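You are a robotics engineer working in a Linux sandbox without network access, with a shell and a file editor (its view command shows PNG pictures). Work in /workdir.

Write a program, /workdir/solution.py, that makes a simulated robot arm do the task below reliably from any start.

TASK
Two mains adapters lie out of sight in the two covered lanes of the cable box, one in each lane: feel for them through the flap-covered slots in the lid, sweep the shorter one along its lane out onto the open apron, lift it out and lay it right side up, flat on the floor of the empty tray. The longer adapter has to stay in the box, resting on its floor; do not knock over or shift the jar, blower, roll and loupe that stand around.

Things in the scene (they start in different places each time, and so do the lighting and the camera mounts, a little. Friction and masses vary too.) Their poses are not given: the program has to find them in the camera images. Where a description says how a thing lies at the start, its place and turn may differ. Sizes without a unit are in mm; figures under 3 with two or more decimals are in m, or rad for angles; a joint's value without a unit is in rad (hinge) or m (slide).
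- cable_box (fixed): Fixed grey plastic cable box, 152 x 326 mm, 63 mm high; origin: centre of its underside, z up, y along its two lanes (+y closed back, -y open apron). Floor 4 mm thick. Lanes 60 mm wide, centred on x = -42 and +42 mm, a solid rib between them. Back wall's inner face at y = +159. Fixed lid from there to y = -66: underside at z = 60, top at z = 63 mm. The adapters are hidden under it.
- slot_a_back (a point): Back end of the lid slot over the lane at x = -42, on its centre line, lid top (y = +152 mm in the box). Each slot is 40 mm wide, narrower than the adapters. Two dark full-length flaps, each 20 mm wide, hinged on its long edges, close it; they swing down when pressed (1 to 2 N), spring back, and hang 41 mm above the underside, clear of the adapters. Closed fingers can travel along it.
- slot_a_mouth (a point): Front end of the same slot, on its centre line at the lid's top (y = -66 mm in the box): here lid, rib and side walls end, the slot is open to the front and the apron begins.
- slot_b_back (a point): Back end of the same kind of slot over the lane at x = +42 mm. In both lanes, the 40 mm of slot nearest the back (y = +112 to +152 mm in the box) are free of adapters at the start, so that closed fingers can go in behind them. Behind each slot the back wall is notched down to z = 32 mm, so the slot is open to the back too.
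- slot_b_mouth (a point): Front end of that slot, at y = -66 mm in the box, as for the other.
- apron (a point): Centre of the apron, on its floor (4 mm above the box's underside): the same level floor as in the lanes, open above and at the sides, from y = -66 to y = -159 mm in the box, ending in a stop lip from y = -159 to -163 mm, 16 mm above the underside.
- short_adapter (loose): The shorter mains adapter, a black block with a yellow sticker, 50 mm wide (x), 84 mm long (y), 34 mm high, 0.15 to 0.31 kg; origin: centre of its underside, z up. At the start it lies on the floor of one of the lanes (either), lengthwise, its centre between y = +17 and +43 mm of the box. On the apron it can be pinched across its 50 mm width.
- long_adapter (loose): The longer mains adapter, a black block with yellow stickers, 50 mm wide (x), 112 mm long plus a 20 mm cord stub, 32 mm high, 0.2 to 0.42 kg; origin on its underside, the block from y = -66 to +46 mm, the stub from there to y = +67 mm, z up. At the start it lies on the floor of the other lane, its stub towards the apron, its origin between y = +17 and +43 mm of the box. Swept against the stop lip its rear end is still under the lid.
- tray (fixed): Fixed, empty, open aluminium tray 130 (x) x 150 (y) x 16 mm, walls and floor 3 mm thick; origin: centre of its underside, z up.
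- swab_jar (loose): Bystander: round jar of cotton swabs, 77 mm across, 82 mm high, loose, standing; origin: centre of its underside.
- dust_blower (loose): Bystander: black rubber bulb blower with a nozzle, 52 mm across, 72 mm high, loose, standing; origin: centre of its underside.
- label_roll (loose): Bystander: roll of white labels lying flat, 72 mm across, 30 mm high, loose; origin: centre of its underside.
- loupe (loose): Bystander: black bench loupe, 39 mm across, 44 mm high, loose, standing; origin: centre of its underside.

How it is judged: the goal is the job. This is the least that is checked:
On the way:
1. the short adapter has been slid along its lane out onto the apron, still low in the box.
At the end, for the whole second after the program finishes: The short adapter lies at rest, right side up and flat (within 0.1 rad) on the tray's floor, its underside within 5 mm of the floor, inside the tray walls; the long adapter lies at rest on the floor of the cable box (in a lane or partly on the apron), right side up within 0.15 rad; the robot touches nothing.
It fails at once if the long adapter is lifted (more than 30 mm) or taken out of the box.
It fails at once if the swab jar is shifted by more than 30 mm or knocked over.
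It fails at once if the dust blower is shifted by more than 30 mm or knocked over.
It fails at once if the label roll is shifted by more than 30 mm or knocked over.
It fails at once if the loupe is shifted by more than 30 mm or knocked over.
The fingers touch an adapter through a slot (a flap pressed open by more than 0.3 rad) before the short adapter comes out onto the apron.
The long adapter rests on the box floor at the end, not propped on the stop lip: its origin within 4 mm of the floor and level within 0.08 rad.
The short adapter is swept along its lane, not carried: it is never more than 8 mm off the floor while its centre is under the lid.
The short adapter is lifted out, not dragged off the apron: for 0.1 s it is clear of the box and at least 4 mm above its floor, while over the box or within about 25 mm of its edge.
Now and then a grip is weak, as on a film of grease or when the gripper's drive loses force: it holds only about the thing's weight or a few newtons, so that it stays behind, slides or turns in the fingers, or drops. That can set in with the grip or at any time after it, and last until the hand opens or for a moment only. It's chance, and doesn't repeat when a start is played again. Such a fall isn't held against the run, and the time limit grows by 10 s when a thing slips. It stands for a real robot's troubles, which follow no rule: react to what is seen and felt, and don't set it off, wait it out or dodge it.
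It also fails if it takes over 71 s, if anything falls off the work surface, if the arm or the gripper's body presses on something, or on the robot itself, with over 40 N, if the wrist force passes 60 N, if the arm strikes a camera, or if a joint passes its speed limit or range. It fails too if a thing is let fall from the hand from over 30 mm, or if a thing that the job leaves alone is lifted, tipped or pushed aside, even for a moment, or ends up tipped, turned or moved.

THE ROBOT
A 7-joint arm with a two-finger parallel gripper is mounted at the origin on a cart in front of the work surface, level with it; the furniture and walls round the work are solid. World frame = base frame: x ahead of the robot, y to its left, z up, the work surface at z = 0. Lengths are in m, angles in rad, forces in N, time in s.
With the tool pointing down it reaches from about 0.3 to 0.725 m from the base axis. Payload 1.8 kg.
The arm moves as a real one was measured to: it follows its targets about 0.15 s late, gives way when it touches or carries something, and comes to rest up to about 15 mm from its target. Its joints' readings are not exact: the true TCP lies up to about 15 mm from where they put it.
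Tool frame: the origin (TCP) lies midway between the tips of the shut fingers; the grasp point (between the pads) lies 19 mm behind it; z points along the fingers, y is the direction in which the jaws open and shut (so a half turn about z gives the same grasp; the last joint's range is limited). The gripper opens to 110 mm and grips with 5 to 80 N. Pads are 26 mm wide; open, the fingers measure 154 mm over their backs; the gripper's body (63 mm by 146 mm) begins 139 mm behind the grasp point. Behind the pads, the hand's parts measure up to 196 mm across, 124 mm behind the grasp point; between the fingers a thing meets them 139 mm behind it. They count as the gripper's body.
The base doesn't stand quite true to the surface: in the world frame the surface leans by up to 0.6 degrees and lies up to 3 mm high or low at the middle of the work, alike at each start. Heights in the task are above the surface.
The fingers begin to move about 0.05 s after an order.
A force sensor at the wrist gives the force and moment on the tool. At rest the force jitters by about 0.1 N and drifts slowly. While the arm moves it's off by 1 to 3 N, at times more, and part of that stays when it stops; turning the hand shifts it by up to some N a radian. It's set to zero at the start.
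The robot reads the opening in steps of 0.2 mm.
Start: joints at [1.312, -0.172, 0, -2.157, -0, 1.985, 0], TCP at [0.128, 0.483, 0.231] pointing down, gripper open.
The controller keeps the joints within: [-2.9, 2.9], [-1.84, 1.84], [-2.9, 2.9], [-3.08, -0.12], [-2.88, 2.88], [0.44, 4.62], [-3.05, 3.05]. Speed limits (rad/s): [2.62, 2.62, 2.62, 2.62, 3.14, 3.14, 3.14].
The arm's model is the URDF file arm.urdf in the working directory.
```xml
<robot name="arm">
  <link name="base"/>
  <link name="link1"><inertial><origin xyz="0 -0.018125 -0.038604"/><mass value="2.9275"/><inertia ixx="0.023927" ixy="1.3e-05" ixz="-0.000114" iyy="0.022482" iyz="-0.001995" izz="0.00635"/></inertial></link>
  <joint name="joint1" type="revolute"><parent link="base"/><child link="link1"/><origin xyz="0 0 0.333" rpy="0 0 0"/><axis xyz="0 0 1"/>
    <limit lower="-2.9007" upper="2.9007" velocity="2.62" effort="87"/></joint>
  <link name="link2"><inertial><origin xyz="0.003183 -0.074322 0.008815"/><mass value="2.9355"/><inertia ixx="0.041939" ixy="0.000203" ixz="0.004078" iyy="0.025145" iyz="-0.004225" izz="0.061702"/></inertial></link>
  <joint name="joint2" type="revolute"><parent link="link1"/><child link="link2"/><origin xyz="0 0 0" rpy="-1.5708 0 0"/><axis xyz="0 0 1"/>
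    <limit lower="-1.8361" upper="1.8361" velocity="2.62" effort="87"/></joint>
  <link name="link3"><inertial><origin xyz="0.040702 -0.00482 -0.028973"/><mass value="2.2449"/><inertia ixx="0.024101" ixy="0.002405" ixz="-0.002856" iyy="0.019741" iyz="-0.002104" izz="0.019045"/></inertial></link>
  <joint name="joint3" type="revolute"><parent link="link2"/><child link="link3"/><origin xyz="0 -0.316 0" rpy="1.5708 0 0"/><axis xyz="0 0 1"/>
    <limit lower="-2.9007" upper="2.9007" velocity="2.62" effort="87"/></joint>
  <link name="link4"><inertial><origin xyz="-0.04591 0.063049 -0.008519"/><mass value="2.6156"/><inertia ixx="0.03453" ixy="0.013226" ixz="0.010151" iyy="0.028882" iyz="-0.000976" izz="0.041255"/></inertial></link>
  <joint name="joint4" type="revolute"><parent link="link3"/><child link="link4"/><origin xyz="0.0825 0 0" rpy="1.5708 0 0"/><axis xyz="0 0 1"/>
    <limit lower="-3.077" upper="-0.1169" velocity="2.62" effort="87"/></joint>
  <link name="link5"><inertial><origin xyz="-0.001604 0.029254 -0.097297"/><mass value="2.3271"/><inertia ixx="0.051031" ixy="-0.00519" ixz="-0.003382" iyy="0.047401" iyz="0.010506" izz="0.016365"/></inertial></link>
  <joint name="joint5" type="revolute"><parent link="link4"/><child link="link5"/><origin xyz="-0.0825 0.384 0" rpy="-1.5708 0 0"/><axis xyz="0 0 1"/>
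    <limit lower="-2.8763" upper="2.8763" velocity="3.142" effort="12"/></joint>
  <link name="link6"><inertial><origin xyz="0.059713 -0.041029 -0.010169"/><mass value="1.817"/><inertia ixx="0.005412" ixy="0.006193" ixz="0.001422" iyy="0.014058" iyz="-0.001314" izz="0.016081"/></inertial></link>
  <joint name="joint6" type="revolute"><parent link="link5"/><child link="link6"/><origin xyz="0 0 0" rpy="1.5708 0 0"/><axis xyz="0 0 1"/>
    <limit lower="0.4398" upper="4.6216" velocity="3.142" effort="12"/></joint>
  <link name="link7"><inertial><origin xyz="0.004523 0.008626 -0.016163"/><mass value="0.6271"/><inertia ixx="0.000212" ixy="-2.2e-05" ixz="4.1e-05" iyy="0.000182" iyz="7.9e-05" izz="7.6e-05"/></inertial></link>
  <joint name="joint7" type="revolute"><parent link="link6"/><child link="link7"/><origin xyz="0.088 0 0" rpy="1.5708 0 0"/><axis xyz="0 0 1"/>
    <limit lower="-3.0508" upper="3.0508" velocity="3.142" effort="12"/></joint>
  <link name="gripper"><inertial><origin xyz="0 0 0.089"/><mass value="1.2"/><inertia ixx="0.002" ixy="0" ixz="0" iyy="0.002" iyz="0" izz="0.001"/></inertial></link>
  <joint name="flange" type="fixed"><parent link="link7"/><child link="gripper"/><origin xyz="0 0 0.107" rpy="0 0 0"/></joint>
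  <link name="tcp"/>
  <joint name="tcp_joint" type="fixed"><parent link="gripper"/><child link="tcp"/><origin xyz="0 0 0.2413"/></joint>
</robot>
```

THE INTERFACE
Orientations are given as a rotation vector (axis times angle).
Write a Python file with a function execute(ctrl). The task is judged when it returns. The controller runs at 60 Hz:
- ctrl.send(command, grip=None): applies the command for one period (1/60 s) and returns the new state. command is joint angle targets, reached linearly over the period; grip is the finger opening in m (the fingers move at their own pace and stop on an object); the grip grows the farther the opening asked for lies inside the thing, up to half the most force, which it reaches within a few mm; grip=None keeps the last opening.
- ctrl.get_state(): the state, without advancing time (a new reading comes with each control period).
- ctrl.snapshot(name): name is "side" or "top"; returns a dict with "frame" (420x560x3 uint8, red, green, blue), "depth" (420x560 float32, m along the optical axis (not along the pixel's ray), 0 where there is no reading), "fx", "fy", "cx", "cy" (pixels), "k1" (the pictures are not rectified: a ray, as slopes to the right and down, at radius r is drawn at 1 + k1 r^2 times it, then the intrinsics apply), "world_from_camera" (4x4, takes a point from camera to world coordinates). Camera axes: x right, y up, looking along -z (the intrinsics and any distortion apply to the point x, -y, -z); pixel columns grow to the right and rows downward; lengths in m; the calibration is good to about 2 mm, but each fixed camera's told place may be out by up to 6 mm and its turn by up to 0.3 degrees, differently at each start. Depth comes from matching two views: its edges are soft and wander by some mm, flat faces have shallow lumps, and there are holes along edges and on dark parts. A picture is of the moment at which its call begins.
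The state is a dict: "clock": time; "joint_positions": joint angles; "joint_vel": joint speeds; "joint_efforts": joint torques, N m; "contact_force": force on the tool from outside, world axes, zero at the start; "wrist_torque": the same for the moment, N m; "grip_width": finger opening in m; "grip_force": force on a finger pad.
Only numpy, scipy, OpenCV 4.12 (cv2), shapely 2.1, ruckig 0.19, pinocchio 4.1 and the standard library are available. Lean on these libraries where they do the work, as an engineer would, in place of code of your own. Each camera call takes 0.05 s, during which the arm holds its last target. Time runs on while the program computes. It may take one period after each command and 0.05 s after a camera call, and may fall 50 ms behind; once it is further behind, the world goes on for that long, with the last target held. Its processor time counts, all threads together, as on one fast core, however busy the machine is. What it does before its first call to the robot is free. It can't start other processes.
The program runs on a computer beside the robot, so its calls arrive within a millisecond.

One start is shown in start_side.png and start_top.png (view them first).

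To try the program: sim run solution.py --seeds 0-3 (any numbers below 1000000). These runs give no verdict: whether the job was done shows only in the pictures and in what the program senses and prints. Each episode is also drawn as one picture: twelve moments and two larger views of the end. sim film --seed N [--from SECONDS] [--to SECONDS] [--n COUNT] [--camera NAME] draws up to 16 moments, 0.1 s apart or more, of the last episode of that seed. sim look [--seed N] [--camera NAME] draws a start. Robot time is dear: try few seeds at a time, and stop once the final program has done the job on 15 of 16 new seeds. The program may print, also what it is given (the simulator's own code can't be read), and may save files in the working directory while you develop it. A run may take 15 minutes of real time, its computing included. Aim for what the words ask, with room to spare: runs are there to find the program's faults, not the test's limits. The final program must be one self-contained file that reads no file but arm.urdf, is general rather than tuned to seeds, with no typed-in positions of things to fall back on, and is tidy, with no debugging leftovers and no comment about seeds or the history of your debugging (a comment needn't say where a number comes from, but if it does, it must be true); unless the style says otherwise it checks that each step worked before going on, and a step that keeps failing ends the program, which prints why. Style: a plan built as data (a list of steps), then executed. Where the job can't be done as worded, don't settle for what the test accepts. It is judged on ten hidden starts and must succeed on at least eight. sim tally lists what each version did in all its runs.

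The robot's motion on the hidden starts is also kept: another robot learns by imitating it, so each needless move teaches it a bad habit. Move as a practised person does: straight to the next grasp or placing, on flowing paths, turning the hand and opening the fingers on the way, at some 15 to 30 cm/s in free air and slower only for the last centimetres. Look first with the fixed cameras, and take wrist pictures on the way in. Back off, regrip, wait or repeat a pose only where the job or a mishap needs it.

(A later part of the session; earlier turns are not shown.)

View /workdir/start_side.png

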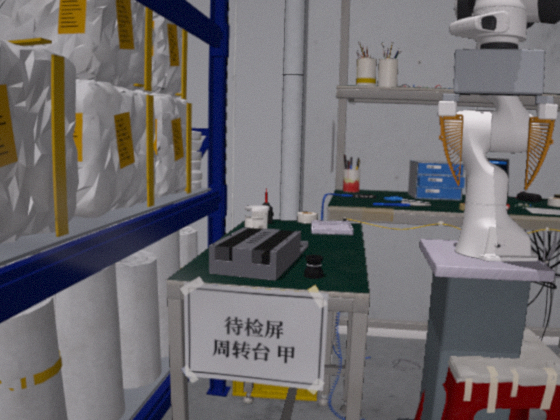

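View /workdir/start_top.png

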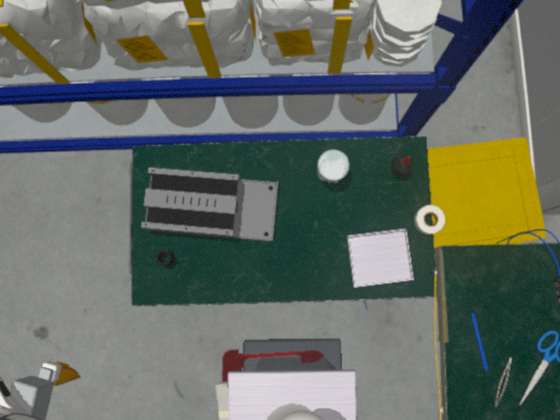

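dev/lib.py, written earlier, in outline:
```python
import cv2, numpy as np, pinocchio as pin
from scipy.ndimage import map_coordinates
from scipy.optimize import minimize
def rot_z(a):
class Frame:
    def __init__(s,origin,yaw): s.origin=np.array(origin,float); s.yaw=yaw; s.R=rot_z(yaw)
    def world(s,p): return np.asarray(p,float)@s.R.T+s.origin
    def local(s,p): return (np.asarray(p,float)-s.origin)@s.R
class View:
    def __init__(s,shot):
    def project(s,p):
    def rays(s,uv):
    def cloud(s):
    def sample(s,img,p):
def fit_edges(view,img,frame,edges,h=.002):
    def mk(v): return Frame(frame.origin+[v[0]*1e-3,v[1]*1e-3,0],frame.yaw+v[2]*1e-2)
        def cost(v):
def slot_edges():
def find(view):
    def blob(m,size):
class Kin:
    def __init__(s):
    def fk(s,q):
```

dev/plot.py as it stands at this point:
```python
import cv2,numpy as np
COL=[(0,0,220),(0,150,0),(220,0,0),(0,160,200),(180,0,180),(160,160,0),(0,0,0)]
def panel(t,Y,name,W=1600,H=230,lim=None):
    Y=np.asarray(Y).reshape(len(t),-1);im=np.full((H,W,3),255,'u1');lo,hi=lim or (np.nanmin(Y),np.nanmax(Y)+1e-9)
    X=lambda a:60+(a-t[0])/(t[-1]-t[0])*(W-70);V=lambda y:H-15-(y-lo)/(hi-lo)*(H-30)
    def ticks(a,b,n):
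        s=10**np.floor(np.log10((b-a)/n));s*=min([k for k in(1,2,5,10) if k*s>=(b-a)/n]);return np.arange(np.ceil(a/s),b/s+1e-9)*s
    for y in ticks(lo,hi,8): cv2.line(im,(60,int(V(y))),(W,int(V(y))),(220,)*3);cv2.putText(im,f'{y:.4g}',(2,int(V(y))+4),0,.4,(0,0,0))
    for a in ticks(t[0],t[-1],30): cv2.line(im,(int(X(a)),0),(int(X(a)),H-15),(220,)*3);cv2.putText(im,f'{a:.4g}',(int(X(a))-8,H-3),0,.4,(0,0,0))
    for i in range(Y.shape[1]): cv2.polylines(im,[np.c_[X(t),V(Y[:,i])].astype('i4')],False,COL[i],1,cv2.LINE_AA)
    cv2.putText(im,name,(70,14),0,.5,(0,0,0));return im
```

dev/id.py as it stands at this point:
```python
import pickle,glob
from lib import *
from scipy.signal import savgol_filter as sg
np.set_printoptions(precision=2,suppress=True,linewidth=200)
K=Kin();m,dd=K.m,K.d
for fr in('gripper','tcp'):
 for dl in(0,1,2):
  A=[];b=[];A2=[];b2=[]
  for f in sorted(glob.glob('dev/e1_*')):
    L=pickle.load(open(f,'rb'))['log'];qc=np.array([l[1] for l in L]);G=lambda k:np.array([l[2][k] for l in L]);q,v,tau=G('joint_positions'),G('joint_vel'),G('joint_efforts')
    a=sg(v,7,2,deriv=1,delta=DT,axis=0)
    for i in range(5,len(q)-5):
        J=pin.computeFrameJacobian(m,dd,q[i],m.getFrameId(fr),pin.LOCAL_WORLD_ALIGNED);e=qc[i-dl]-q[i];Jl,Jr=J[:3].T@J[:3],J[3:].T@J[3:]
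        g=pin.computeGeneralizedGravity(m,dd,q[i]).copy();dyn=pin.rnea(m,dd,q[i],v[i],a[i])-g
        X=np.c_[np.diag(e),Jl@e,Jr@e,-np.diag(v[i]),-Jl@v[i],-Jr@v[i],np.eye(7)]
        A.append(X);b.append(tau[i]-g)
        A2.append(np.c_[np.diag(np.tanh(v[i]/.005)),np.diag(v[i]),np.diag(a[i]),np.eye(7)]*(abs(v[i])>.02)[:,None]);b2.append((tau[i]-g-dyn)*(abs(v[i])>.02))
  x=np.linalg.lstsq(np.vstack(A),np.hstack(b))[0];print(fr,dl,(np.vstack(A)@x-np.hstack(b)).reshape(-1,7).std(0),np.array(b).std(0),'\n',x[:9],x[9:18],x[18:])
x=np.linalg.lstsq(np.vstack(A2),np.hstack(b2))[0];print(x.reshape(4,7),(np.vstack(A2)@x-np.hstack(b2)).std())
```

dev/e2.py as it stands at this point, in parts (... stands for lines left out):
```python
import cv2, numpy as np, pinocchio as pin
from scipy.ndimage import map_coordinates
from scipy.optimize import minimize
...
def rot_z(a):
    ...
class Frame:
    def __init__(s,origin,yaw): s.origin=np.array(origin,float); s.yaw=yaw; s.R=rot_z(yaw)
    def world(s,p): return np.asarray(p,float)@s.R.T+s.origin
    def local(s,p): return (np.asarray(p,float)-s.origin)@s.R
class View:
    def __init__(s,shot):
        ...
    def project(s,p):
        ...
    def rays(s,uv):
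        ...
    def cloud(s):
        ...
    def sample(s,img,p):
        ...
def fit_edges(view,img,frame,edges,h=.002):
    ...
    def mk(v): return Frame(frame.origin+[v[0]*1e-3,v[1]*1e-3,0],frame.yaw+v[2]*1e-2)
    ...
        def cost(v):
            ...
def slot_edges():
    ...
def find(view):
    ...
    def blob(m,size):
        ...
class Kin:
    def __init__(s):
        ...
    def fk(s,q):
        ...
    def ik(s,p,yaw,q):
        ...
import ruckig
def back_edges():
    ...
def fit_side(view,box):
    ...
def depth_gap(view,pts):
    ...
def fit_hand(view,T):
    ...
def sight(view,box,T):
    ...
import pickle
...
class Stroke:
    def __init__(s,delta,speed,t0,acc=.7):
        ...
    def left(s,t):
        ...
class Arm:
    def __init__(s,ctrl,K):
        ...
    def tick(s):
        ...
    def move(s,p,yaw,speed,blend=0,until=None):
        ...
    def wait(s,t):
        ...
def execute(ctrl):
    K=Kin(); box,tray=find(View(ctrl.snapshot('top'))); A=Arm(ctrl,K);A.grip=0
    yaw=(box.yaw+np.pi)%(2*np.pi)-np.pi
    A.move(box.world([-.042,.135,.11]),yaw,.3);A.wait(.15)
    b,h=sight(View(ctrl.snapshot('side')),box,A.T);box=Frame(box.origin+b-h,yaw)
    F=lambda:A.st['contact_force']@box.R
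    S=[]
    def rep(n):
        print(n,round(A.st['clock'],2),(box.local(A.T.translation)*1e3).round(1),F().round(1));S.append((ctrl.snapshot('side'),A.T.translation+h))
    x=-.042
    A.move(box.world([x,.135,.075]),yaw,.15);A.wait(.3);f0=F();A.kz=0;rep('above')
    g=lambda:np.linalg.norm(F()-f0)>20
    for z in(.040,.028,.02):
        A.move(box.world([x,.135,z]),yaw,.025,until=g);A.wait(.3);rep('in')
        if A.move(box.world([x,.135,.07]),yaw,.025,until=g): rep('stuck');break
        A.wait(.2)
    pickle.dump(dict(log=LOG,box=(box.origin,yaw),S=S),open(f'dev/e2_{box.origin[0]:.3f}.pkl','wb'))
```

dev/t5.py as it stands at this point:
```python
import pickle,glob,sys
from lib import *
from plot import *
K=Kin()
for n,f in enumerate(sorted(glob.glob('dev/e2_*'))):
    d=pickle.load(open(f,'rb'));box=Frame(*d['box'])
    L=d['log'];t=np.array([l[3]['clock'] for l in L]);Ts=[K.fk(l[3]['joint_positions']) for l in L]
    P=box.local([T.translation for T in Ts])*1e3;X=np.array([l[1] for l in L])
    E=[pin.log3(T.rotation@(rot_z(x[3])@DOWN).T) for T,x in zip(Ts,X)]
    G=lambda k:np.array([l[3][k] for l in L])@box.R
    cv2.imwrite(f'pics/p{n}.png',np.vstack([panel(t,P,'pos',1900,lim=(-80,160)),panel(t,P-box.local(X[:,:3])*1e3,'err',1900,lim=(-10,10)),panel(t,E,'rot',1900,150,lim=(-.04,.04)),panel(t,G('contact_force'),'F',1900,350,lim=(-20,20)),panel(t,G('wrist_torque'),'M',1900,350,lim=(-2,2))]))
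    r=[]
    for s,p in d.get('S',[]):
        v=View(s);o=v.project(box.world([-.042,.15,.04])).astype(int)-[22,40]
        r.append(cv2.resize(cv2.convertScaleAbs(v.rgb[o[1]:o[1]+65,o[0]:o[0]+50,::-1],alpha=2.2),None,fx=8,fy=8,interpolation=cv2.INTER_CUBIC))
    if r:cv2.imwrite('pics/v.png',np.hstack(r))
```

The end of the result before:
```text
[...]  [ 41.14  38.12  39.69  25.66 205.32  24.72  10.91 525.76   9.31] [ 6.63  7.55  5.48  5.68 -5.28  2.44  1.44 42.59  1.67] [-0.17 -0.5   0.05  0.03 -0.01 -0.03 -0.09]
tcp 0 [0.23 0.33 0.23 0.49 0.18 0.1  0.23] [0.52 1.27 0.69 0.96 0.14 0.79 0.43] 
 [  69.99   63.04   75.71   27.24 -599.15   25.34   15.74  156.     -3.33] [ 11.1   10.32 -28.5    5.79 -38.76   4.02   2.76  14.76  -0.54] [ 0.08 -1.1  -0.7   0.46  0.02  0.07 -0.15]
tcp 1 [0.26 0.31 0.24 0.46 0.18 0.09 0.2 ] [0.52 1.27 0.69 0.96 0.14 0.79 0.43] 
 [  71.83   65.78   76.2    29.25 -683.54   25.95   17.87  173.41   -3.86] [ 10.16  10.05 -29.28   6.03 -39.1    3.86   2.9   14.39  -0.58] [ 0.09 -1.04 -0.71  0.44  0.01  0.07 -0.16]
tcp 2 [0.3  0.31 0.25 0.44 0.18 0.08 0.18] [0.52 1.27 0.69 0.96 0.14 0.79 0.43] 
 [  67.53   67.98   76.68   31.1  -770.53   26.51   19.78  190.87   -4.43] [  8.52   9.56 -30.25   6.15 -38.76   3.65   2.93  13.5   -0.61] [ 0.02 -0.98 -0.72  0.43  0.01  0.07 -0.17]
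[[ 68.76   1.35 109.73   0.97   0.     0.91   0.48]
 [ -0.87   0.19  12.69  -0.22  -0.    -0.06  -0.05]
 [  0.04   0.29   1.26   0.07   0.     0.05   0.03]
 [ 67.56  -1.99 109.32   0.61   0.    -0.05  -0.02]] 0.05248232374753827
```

```bash
cd /workdir; sed -i "s/for fr in('gripper','tcp')/for fr in('gripper',)/;s/for dl in(0,1,2)/for dl in(3,4,5,6)/;s/range(5,len/range(8,len/; s/np.diag(a\[i\]),np.eye(7)\]/np.diag(a[i])]/;s/reshape(4,7)/reshape(3,7)/" dev/id.py; python3 dev/id.py
```

```text
gripper 3 [0.1  0.08 0.07 0.1  0.04 0.07 0.08] [0.52 1.27 0.69 0.96 0.14 0.79 0.43] 
 [ 45.53  35.24  41.54  26.3  195.56  24.57  10.95 604.66  11.64] [ 6.32  7.13  5.57  5.64 -5.28  2.15  1.27 40.73  1.87] [-0.09 -0.36  0.03 -0.06 -0.01 -0.05 -0.08]
gripper 4 [0.06 0.05 0.05 0.05 0.02 0.04 0.03] [0.52 1.27 0.69 0.96 0.14 0.79 0.43] 
 [ 46.08  32.44  44.85  26.38 195.39  24.59  10.66 680.64  13.53] [ 5.55  6.77  4.36  5.44 -4.53  1.85  1.06 36.27  1.93] [-0.08 -0.21 -0.02 -0.15 -0.01 -0.06 -0.07]
gripper 5 [0.06 0.07 0.05 0.05 0.02 0.01 0.03] [0.52 1.27 0.69 0.96 0.14 0.79 0.43] 
 [ 41.22  30.48  49.42  25.91 203.65  24.89  10.22 742.4   14.64] [ 4.43  6.51  2.01  5.09 -3.    1.54  0.83 28.77  1.83] [-0.15 -0.1  -0.09 -0.23 -0.01 -0.08 -0.06]
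gripper 6 [0.09 0.11 0.08 0.1  0.03 0.03 0.07] [0.52 1.27 0.69 0.96 0.14 0.79 0.43] 
 [ 33.09  29.64  54.64  25.06 217.15  25.39   9.75 783.25  14.94] [ 3.33  6.29 -0.64  4.61 -0.96  1.2   0.62 18.57  1.6 ] [-0.27 -0.02 -0.18 -0.27 -0.01 -0.08 -0.06]
[[ 1.2   2.28  0.22  0.61  0.    0.89  0.49]
 [-0.87 -6.87 19.66  1.24 -0.   -0.12 -0.05]
 [ 0.04  0.29  1.24  0.07  0.    0.05  0.03]] 0.45712349799836394
```

```bash
cd /workdir; cat > dev/id2.py <<'E'
import pickle,glob
from lib import *
from plot import *
from scipy.signal import savgol_filter as sg
np.set_printoptions(precision=2,suppress=True,linewidth=200)
K=Kin();m,dd=K.m,K.d;V=[];R=[];Gs=[];As=[]
for f in sorted(glob.glob('dev/e[12]_*')):
    L=pickle.load(open(f,'rb'))['log'];G=lambda k:np.array([l[-1][k] for l in L]);q,v,tau,F=G('joint_positions'),G('joint_vel'),G('joint_efforts'),G('contact_force')
    a=sg(v,7,2,deriv=1,delta=DT,axis=0)
    for i in range(5,len(q)-5):
        if 'e2' in f and i>200 and np.linalg.norm(F[i])>1:continue
        V.append(v[i]);R.append(tau[i]-pin.rnea(m,dd,q[i],v[i],a[i]));Gs.append(pin.computeGeneralizedGravity(m,dd,q[i]).copy());As.append(a[i])
V,R,Gs,As=map(np.array,(V,R,Gs,As));ims=[]
for j in range(7):
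    k=abs(V[:,j])>.012;s=np.sign(V[k,j]);X=np.c_[s,V[k,j],As[k,j],np.ones(k.sum())]
    if k.sum()>10:
        x=np.linalg.lstsq(X,R[k,j])[0];print(j+1,k.sum(),(s>0).sum(),x,(X@x-R[k,j]).std())
    im=np.full((400,400,3),255,'u1');cv2.line(im,(0,200),(400,200),(200,)*3);cv2.line(im,(200,0),(200,400),(200,)*3)
    for a,b in zip(V[:,j],R[:,j]):cv2.circle(im,(int(200+a*600),int(200-b*50)),1,(200,0,0))
    ims.append(im)
cv2.imwrite('pics/v.png',np.vstack([np.hstack(ims[:4]),np.hstack(ims[4:]+[im*0])]))
E
python3 dev/id2.py
```

View /workdir/pics/v.png

```text
1 1307 4 [ 1.06 -0.86  0.05 -0.14] 0.06492083212124783
2 1229 700 [ 1.36  0.15  0.28 -2.01] 0.16573184608001634
3 206 22 [ 0.66 -0.44  0.1   0.02] 0.13877750091513388
4 1184 543 [ 0.96 -0.19  0.07  0.61] 0.0724004424865908
6 892 600 [ 0.89 -0.03  0.05 -0.04] 0.05387756085842167
7 1308 503 [ 0.49 -0.05  0.03 -0.02] 0.01758386725872351
```

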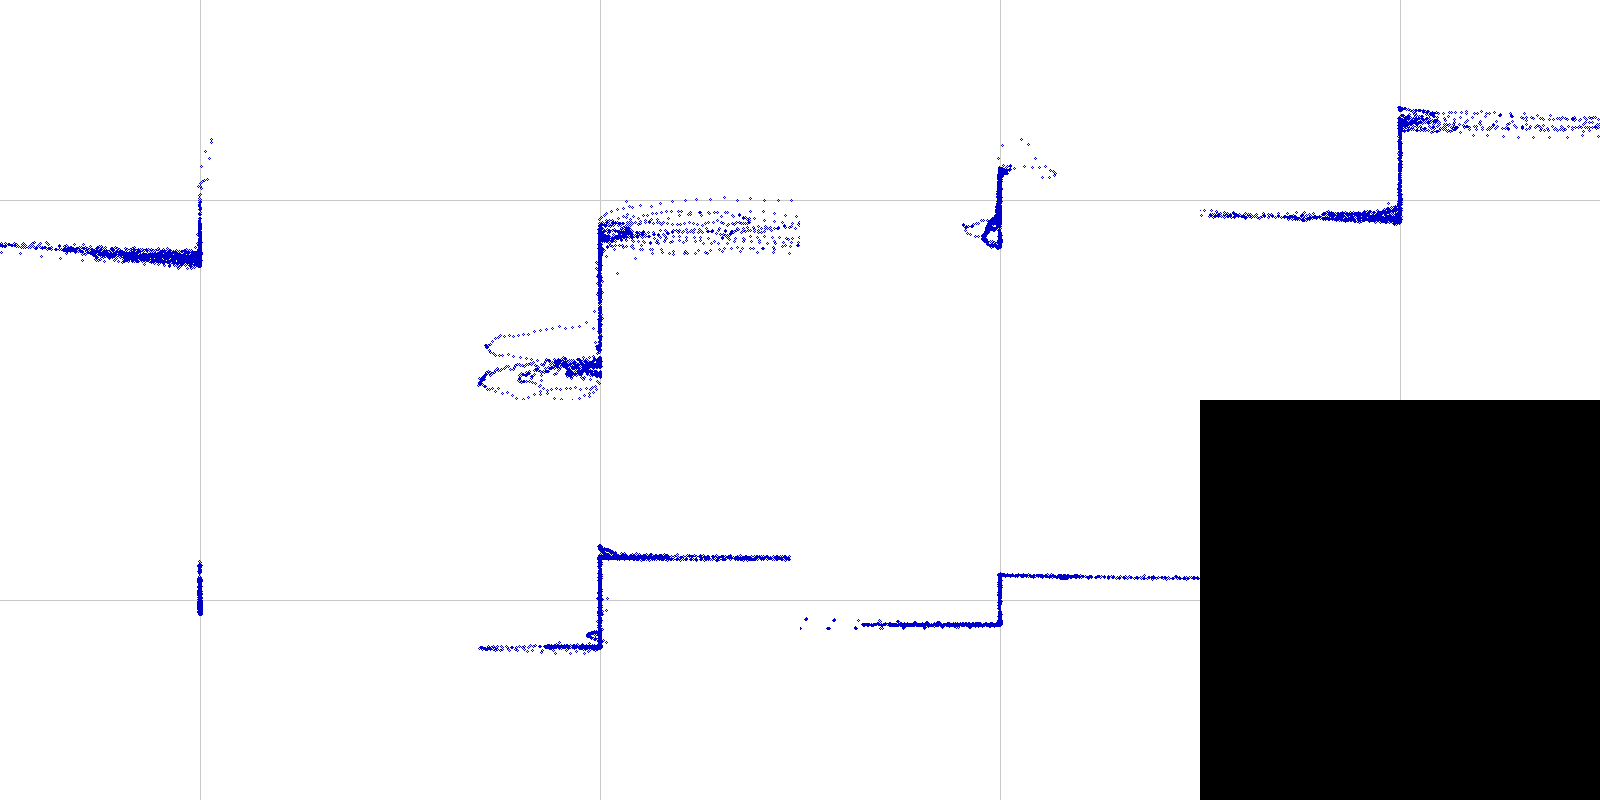

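```bash
cd /workdir; cat > dev/lib3.py <<'E'
import pickle,collections
LOG=[]
class Stroke:
    def __init__(s,offset,v0,vmax,amax,t0):
        i=ruckig.InputParameter(4);i.current_position=list(offset);i.current_velocity=list(v0);i.target_position=[0.]*4
        i.max_velocity=list(vmax);i.max_acceleration=list(amax);i.max_jerk=list(7*amax);s.t0=t0
        s.tr=ruckig.Trajectory(4);ruckig.Ruckig(4).calculate(i,s.tr)
    def at(s,t): return np.array(s.tr.at_time(min(t-s.t0,s.tr.duration))[:2])
KQ=np.diag([40,30,50,25,35,25,10.]);KX=np.diag([750]*3+[15.]*3);DQ=np.diag([4,6,5,5,3,1.7,.9]);DX=np.diag([33]*3+[1.9]*3)
FR=np.array([1.05,1.35,.7,.95,.8,.88,.48]);SAG=np.array([0,-2,0,.6,0,0,0]);ARM=np.array([.05,.25,.1,.07,.05,.05,.03])
class Arm:
    def __init__(s,ctrl,K):
        s.c=ctrl;s.K=K;s.st=ctrl.get_state();s.q=s.st['joint_positions'].copy();s.T=K.fk(s.q);R=s.T.rotation
        s.goal=np.r_[s.T.translation,np.arctan2(R[1,0],R[0,0])];s.strokes=[];s.t=0;s.bias=np.zeros(6);s.grip=None;s.ref=s.goal.copy();s.tag=''
        s.q=K.ik(s.goal[:3],s.goal[3],s.q);s.qd=np.zeros(7);s.fr=np.zeros(7);s.past=collections.deque([s.goal.copy()]*5,5);s.ki=1;s.v=np.zeros(4)
    def tick(s):
        s.t+=DT;x,s.v=np.array([s.goal,np.zeros(4)])+sum(k.at(s.t) for k in s.strokes)
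        s.strokes=[k for k in s.strokes if s.t-k.t0<k.tr.duration];s.ref=x;K=s.K
        q=K.ik(x[:3],x[3],s.q);qd=(q-s.q)/DT;qdd=(qd-s.qd)/DT;s.q,s.qd=q,qd
        J=pin.computeFrameJacobian(K.m,K.d,q,K.m.getFrameId('gripper'),pin.LOCAL_WORLD_ALIGNED).copy()
        Jt=pin.computeFrameJacobian(K.m,K.d,q,K.f,pin.LOCAL_WORLD_ALIGNED).copy()
        s.fr+=(.9*FR*np.tanh(qd/.015)-s.fr)*.4
        tau=(DQ+J.T@DX@J)@qd+(pin.crba(K.m,K.d,q)+np.diag(ARM))@qdd+s.fr+SAG*min(1,s.t*2)
        cmd=q+np.linalg.solve(KQ+J.T@KX@J,tau)+np.linalg.pinv(Jt)@s.bias
        s.st=s.c.send(cmd,s.grip);s.T=K.fk(s.st['joint_positions']);m=s.past[0];s.past.append(x)
        e=np.r_[m[:3]-s.T.translation,pin.log3(rot_z(m[3])@DOWN@s.T.rotation.T)]
        lim=np.array([.002]*3+[.01]*3)
        s.bias=np.clip(s.bias+np.clip(e,-lim,lim)*2*s.ki*DT,-4*lim,4*lim)
        LOG.append((s.tag,m.copy(),s.bias.copy(),cmd,s.st))
    def move(s,p,yaw,speed,blend=0,until=None):
        g=np.r_[p,yaw];d=s.goal-g;u=abs(d)/max(np.linalg.norm(d[:3]),abs(d[3])*.17,1e-6)+1e-6
        s.strokes.append(Stroke(d,np.zeros(4),u*speed,u*.6,s.t));s.goal=g
        while s.strokes and np.linalg.norm((s.goal-s.ref)[:3])>=blend:
            s.tick()
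            if until and until():
                s.goal=np.r_[s.T.translation,s.ref[3]];u=np.array([1,1,1,6.]);s.strokes=[Stroke(s.ref-s.goal,s.v,u*.1,u*1.,s.t)];return True
        return False
    def wait(s,t):
        for _ in range(int(t*60)):s.tick()
E
cat dev/lib.py dev/lib2.py dev/lib3.py > dev/e2.py; cat >> dev/e2.py <<'E'
def execute(ctrl):
    K=Kin(); box,tray=find(View(ctrl.snapshot('top'))); A=Arm(ctrl,K);A.grip=0
    yaw=(box.yaw+np.pi)%(2*np.pi)-np.pi
    A.move(box.world([-.042,.145,.11]),yaw,.3);A.wait(.15)
    b,h=sight(View(ctrl.snapshot('side')),box,A.T);box=Frame(box.origin+b-h-[0,0,.002],yaw)
    F=lambda:A.st['contact_force']@box.R
    def rep(n): print(n,round(A.st['clock'],2),(box.local(A.T.translation)*1e3).round(1),F().round(1))
    f0=F();big=lambda:np.linalg.norm(F()-f0)>18
    for x in(-.042,.042):
        A.move(box.world([x,.145,.075]),yaw,.15,.005);A.ki=0
        if A.move(box.world([x,.138,.024]),yaw,.06,.002,until=big):rep('jam');break
        rep('in');g=lambda:(F()-f0)[1]>9
        A.move(box.world([x,.055,.024]),yaw,.035,.003,until=g) or A.move(box.world([x,-.10,.024]),yaw,.06,until=g);rep('end')
        A.wait(.3);p=box.local(A.T.translation)
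        if A.move(box.world([x,p[1]+.035,.046]),yaw,.08,.005,until=big) or A.move(box.world([x,p[1]+.04,.09]),yaw,.15,.01,until=big):rep('jam');break
        A.ki=1
        A.move(box.world([.042,.145,.09]),yaw,.25,.01)
    A.wait(.3)
    pickle.dump(dict(log=LOG,box=(box.origin,yaw),top=ctrl.snapshot('top')),open(f'dev/e2_{box.origin[0]:.3f}.pkl','wb'))
E
mkdir -p dev/old; mv dev/e2_* dev/old; sim run dev/e2.py --seeds 1-2; sed -i 's/l\[3\]/l[-1]/g;s/lim=(-20,20)/lim=(-6,10)/;s/lim=(-2,2)/lim=(-.6,2)/' dev/t5.py; python3 dev/t5.py
```

View /workdir/pics/p0.png

View /workdir/pics/p1.png

```text
seed 1: ran (20.45 s)
  peaks (forces smoothed over 0.04 s; joint_speed as a share of its limit): {'wrist_N': 10.68, 'joint_speed': 0.25}
  printed:
    box 0.005089161038398737 [0.00181057 0.0028628  0.        ] [0.49456368 0.07752643 0.        ] 0.22312033493288608 59.97786331176758
    tray 0.011815981268882753 0.4192492663860321 -0.2061448097229004 2.923643411561289
       gaps 2.8 3.3 widths [14.25 13.75 13.5  13.   12.25 11.5 ]
    sight box [  3.9 -10.1   4.3] 0.74 hand [-10.2  -2.8  -7.3] rel [ 12.1 -10.2  11.6]
    in 3.7 [-40.9 140.   32. ] [-1.   0.2  1. ]
    end 8.02 [-41.4 -44.   24.5] [-1.8 11.7  2.7]
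    in 11.67 [ 41.1 139.4  31.7] [-1.2 -0.   1.2]
    end 16.4 [ 41.  -69.4  24. ] [-2.5 11.9  3.6]
seed 2: ran (20.5 s)
  peaks (forces smoothed over 0.04 s; joint_speed as a share of its limit): {'wrist_N': 9.78, 'joint_speed': 0.41}
  printed:
    box 0.00425927066802978 [0.00071449 0.00013839 0.        ] [0.56130013 0.19507965 0.        ] -0.20580616595661638 63.54298400878906
    tray 0.016306073665618898 0.5346500873565674 -0.13794748485088348 0.2799730986834728
       gaps 1.4 3.5 widths [19.   18.   17.5  16.5  14.75 14.  ]
    sight box [-1.   1.5 -1.4] 0.76 hand [ -3.3   0.9 -16.6] rel [ 2.2  1.  15.2]
    in 3.77 [-41.9 139.8  32.8] [-0.6  0.3  1.3]
    end 8.08 [-40.  -44.2  25.4] [-0.4  9.1 -1. ]
    in 11.72 [ 41.6 138.5  31.4] [0.1 0.4 1.4]
    end 16.45 [ 44.1 -70.   24.3] [-1.8 10.1  0.4]
seed 1 drawn, picture: /workdir/pics/film_12_1.png
seed 2 drawn, picture: /workdir/pics/film_12_2.png
2 run
```

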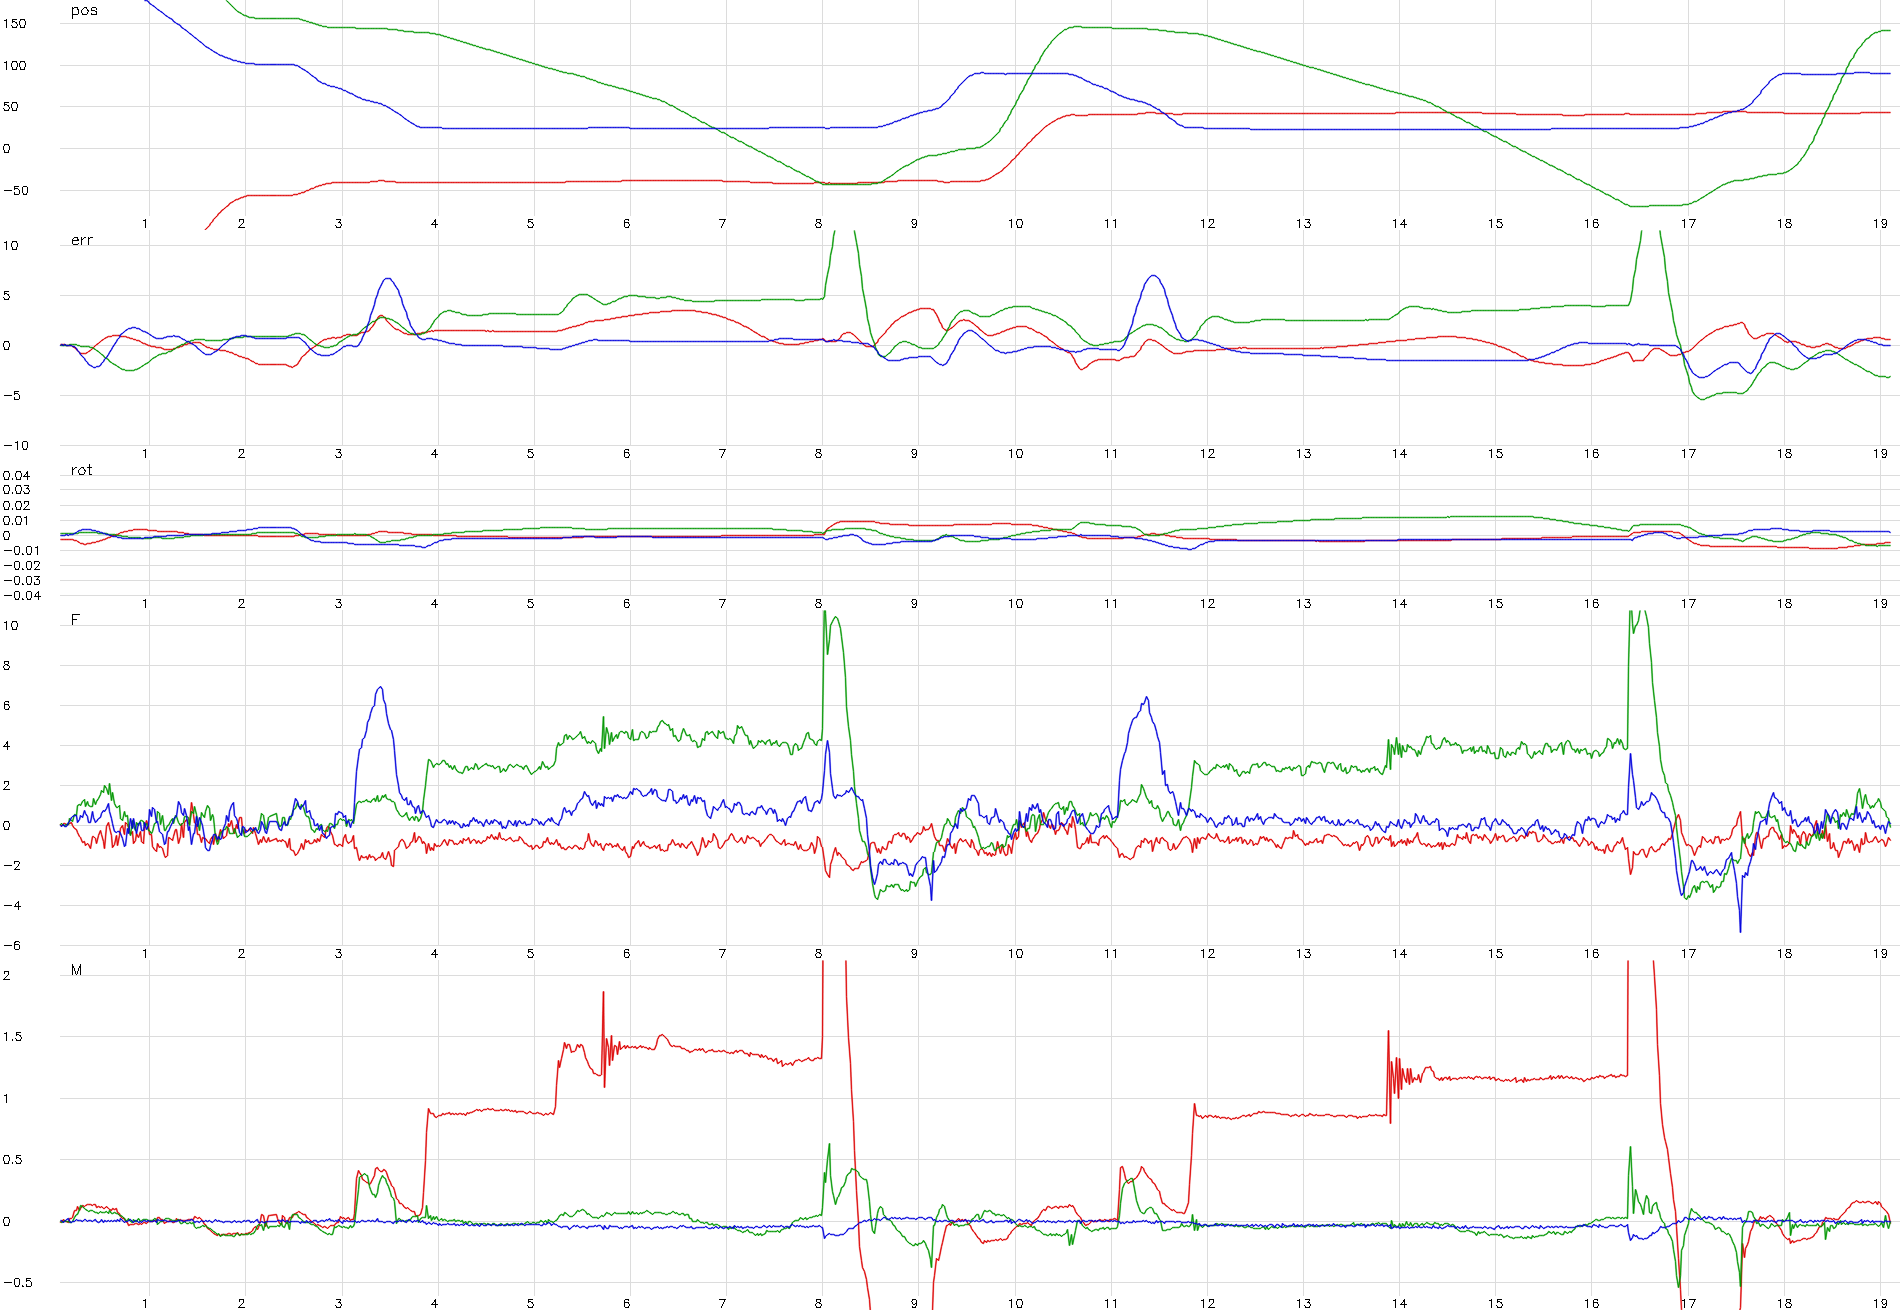

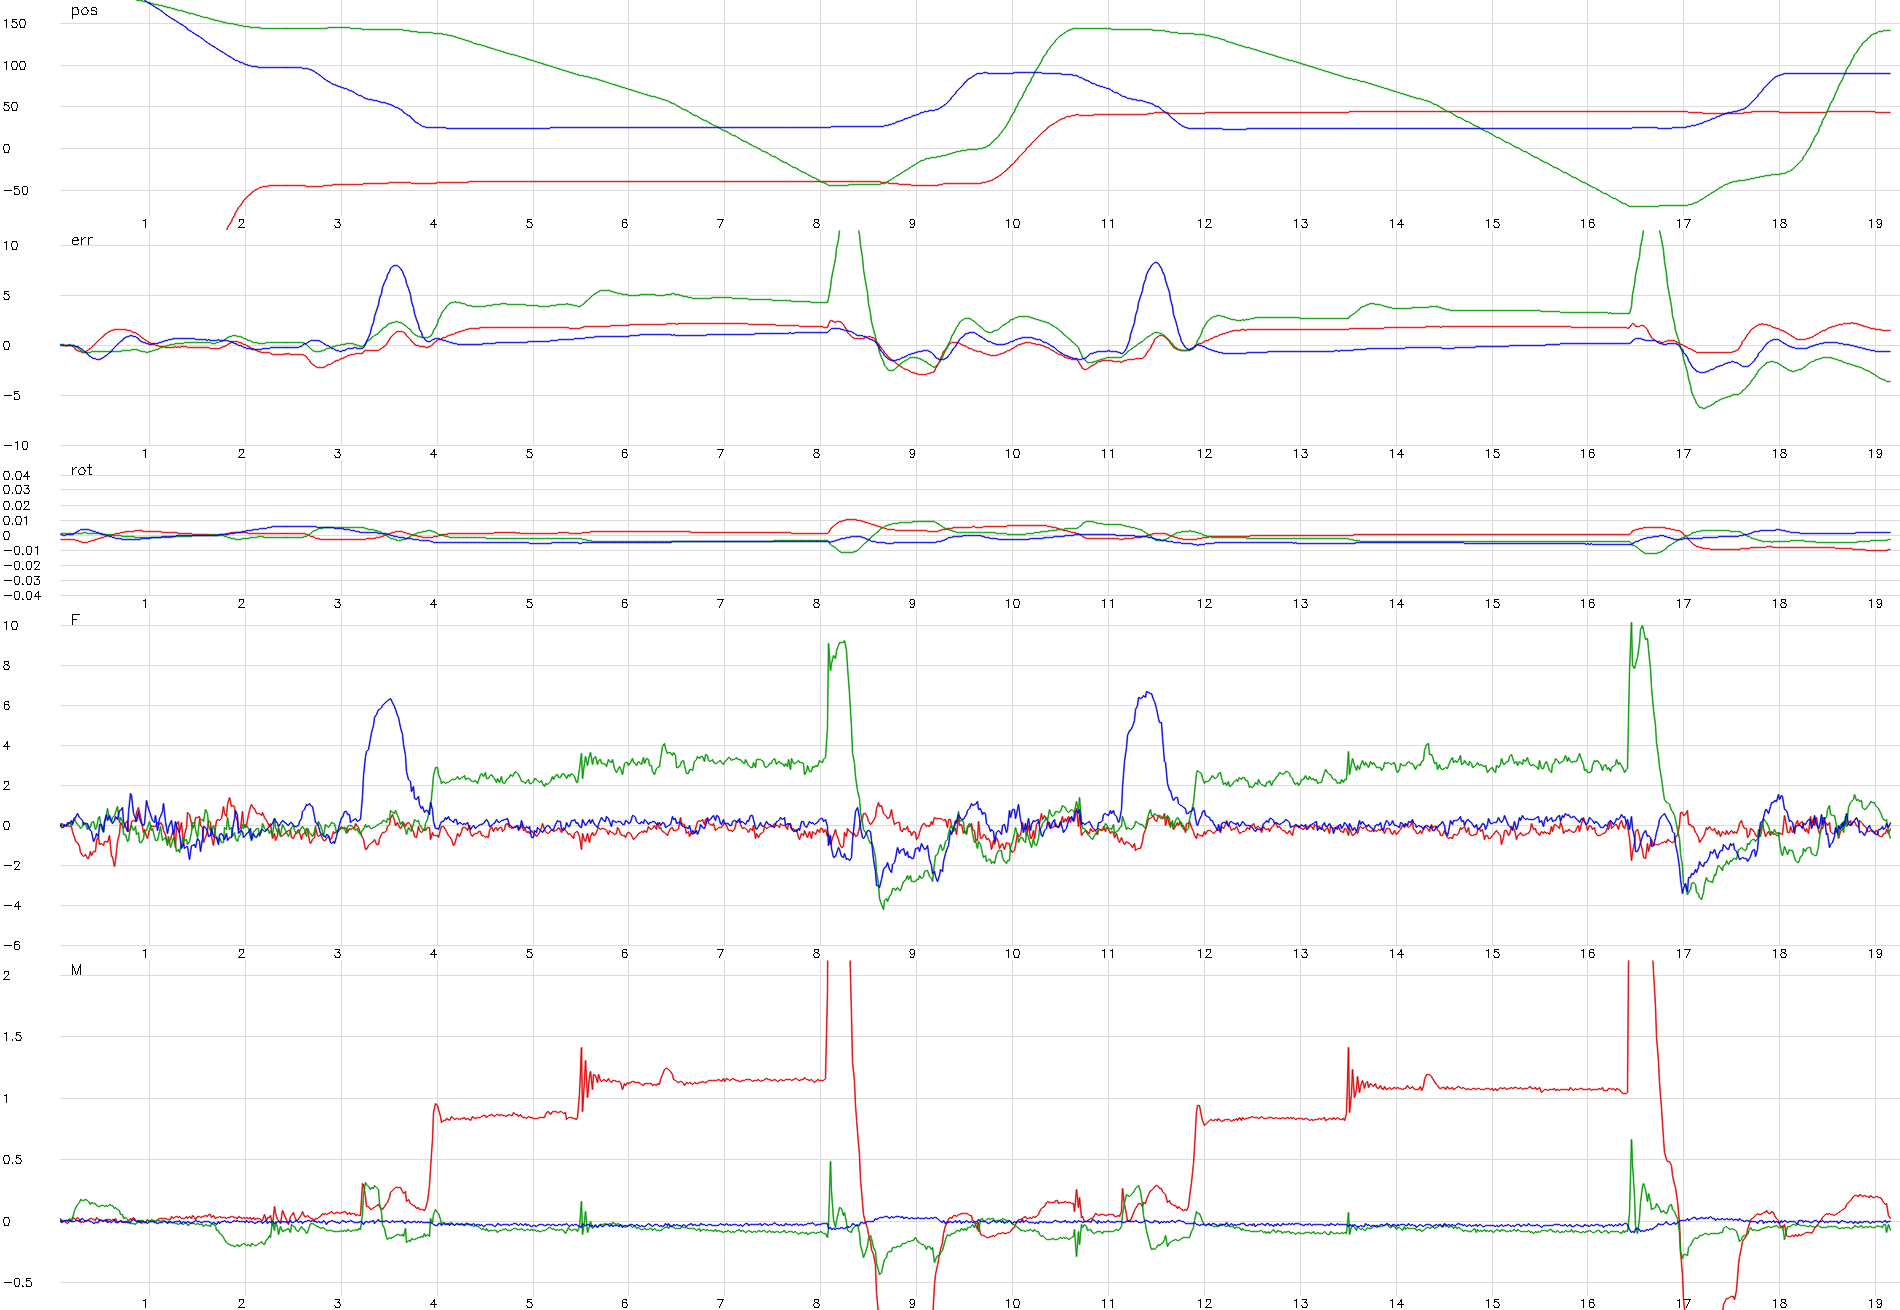

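```bash
cd /workdir; cat > dev/t6.py <<'E'
import pickle,glob
from lib import *
rows=[]
for f in sorted(glob.glob('dev/e2_*')):
    d=pickle.load(open(f,'rb'));box=Frame(*d['box']);v=View(d['top']);P=v.cloud()
    o=v.project(box.world([0,-.1,.03])).astype(int)-[60,50]
    z=cv2.applyColorMap(np.clip((P[...,2]+.02)/.11*255,0,255).astype('u1'),cv2.COLORMAP_TURBO);z[v.depth==0]=0
    c=lambda a:cv2.resize(a[o[1]:o[1]+100,o[0]:o[0]+140],None,fx=5,fy=5,interpolation=cv2.INTER_NEAREST)
    rows.append(np.hstack([c(v.rgb[...,::-1]),c(z)]))
cv2.imwrite('pics/v.png',np.vstack(rows))
E
python3 dev/t6.py; for s in $(seq 100 134); do sim look --seed $s --camera top | cut -d' ' -f2; done > dev/looks.txt;  python3 -c "
import cv2,numpy as np
a=[cv2.imread(f.strip())[110:330,100:470] for f in open('dev/looks.txt')]
cv2.imwrite('pics/all.png',np.vstack([np.hstack(a[i:i+5]) for i in range(0,35,5)]))"
```

View /workdir/pics/v.png

View /workdir/pics/all.png

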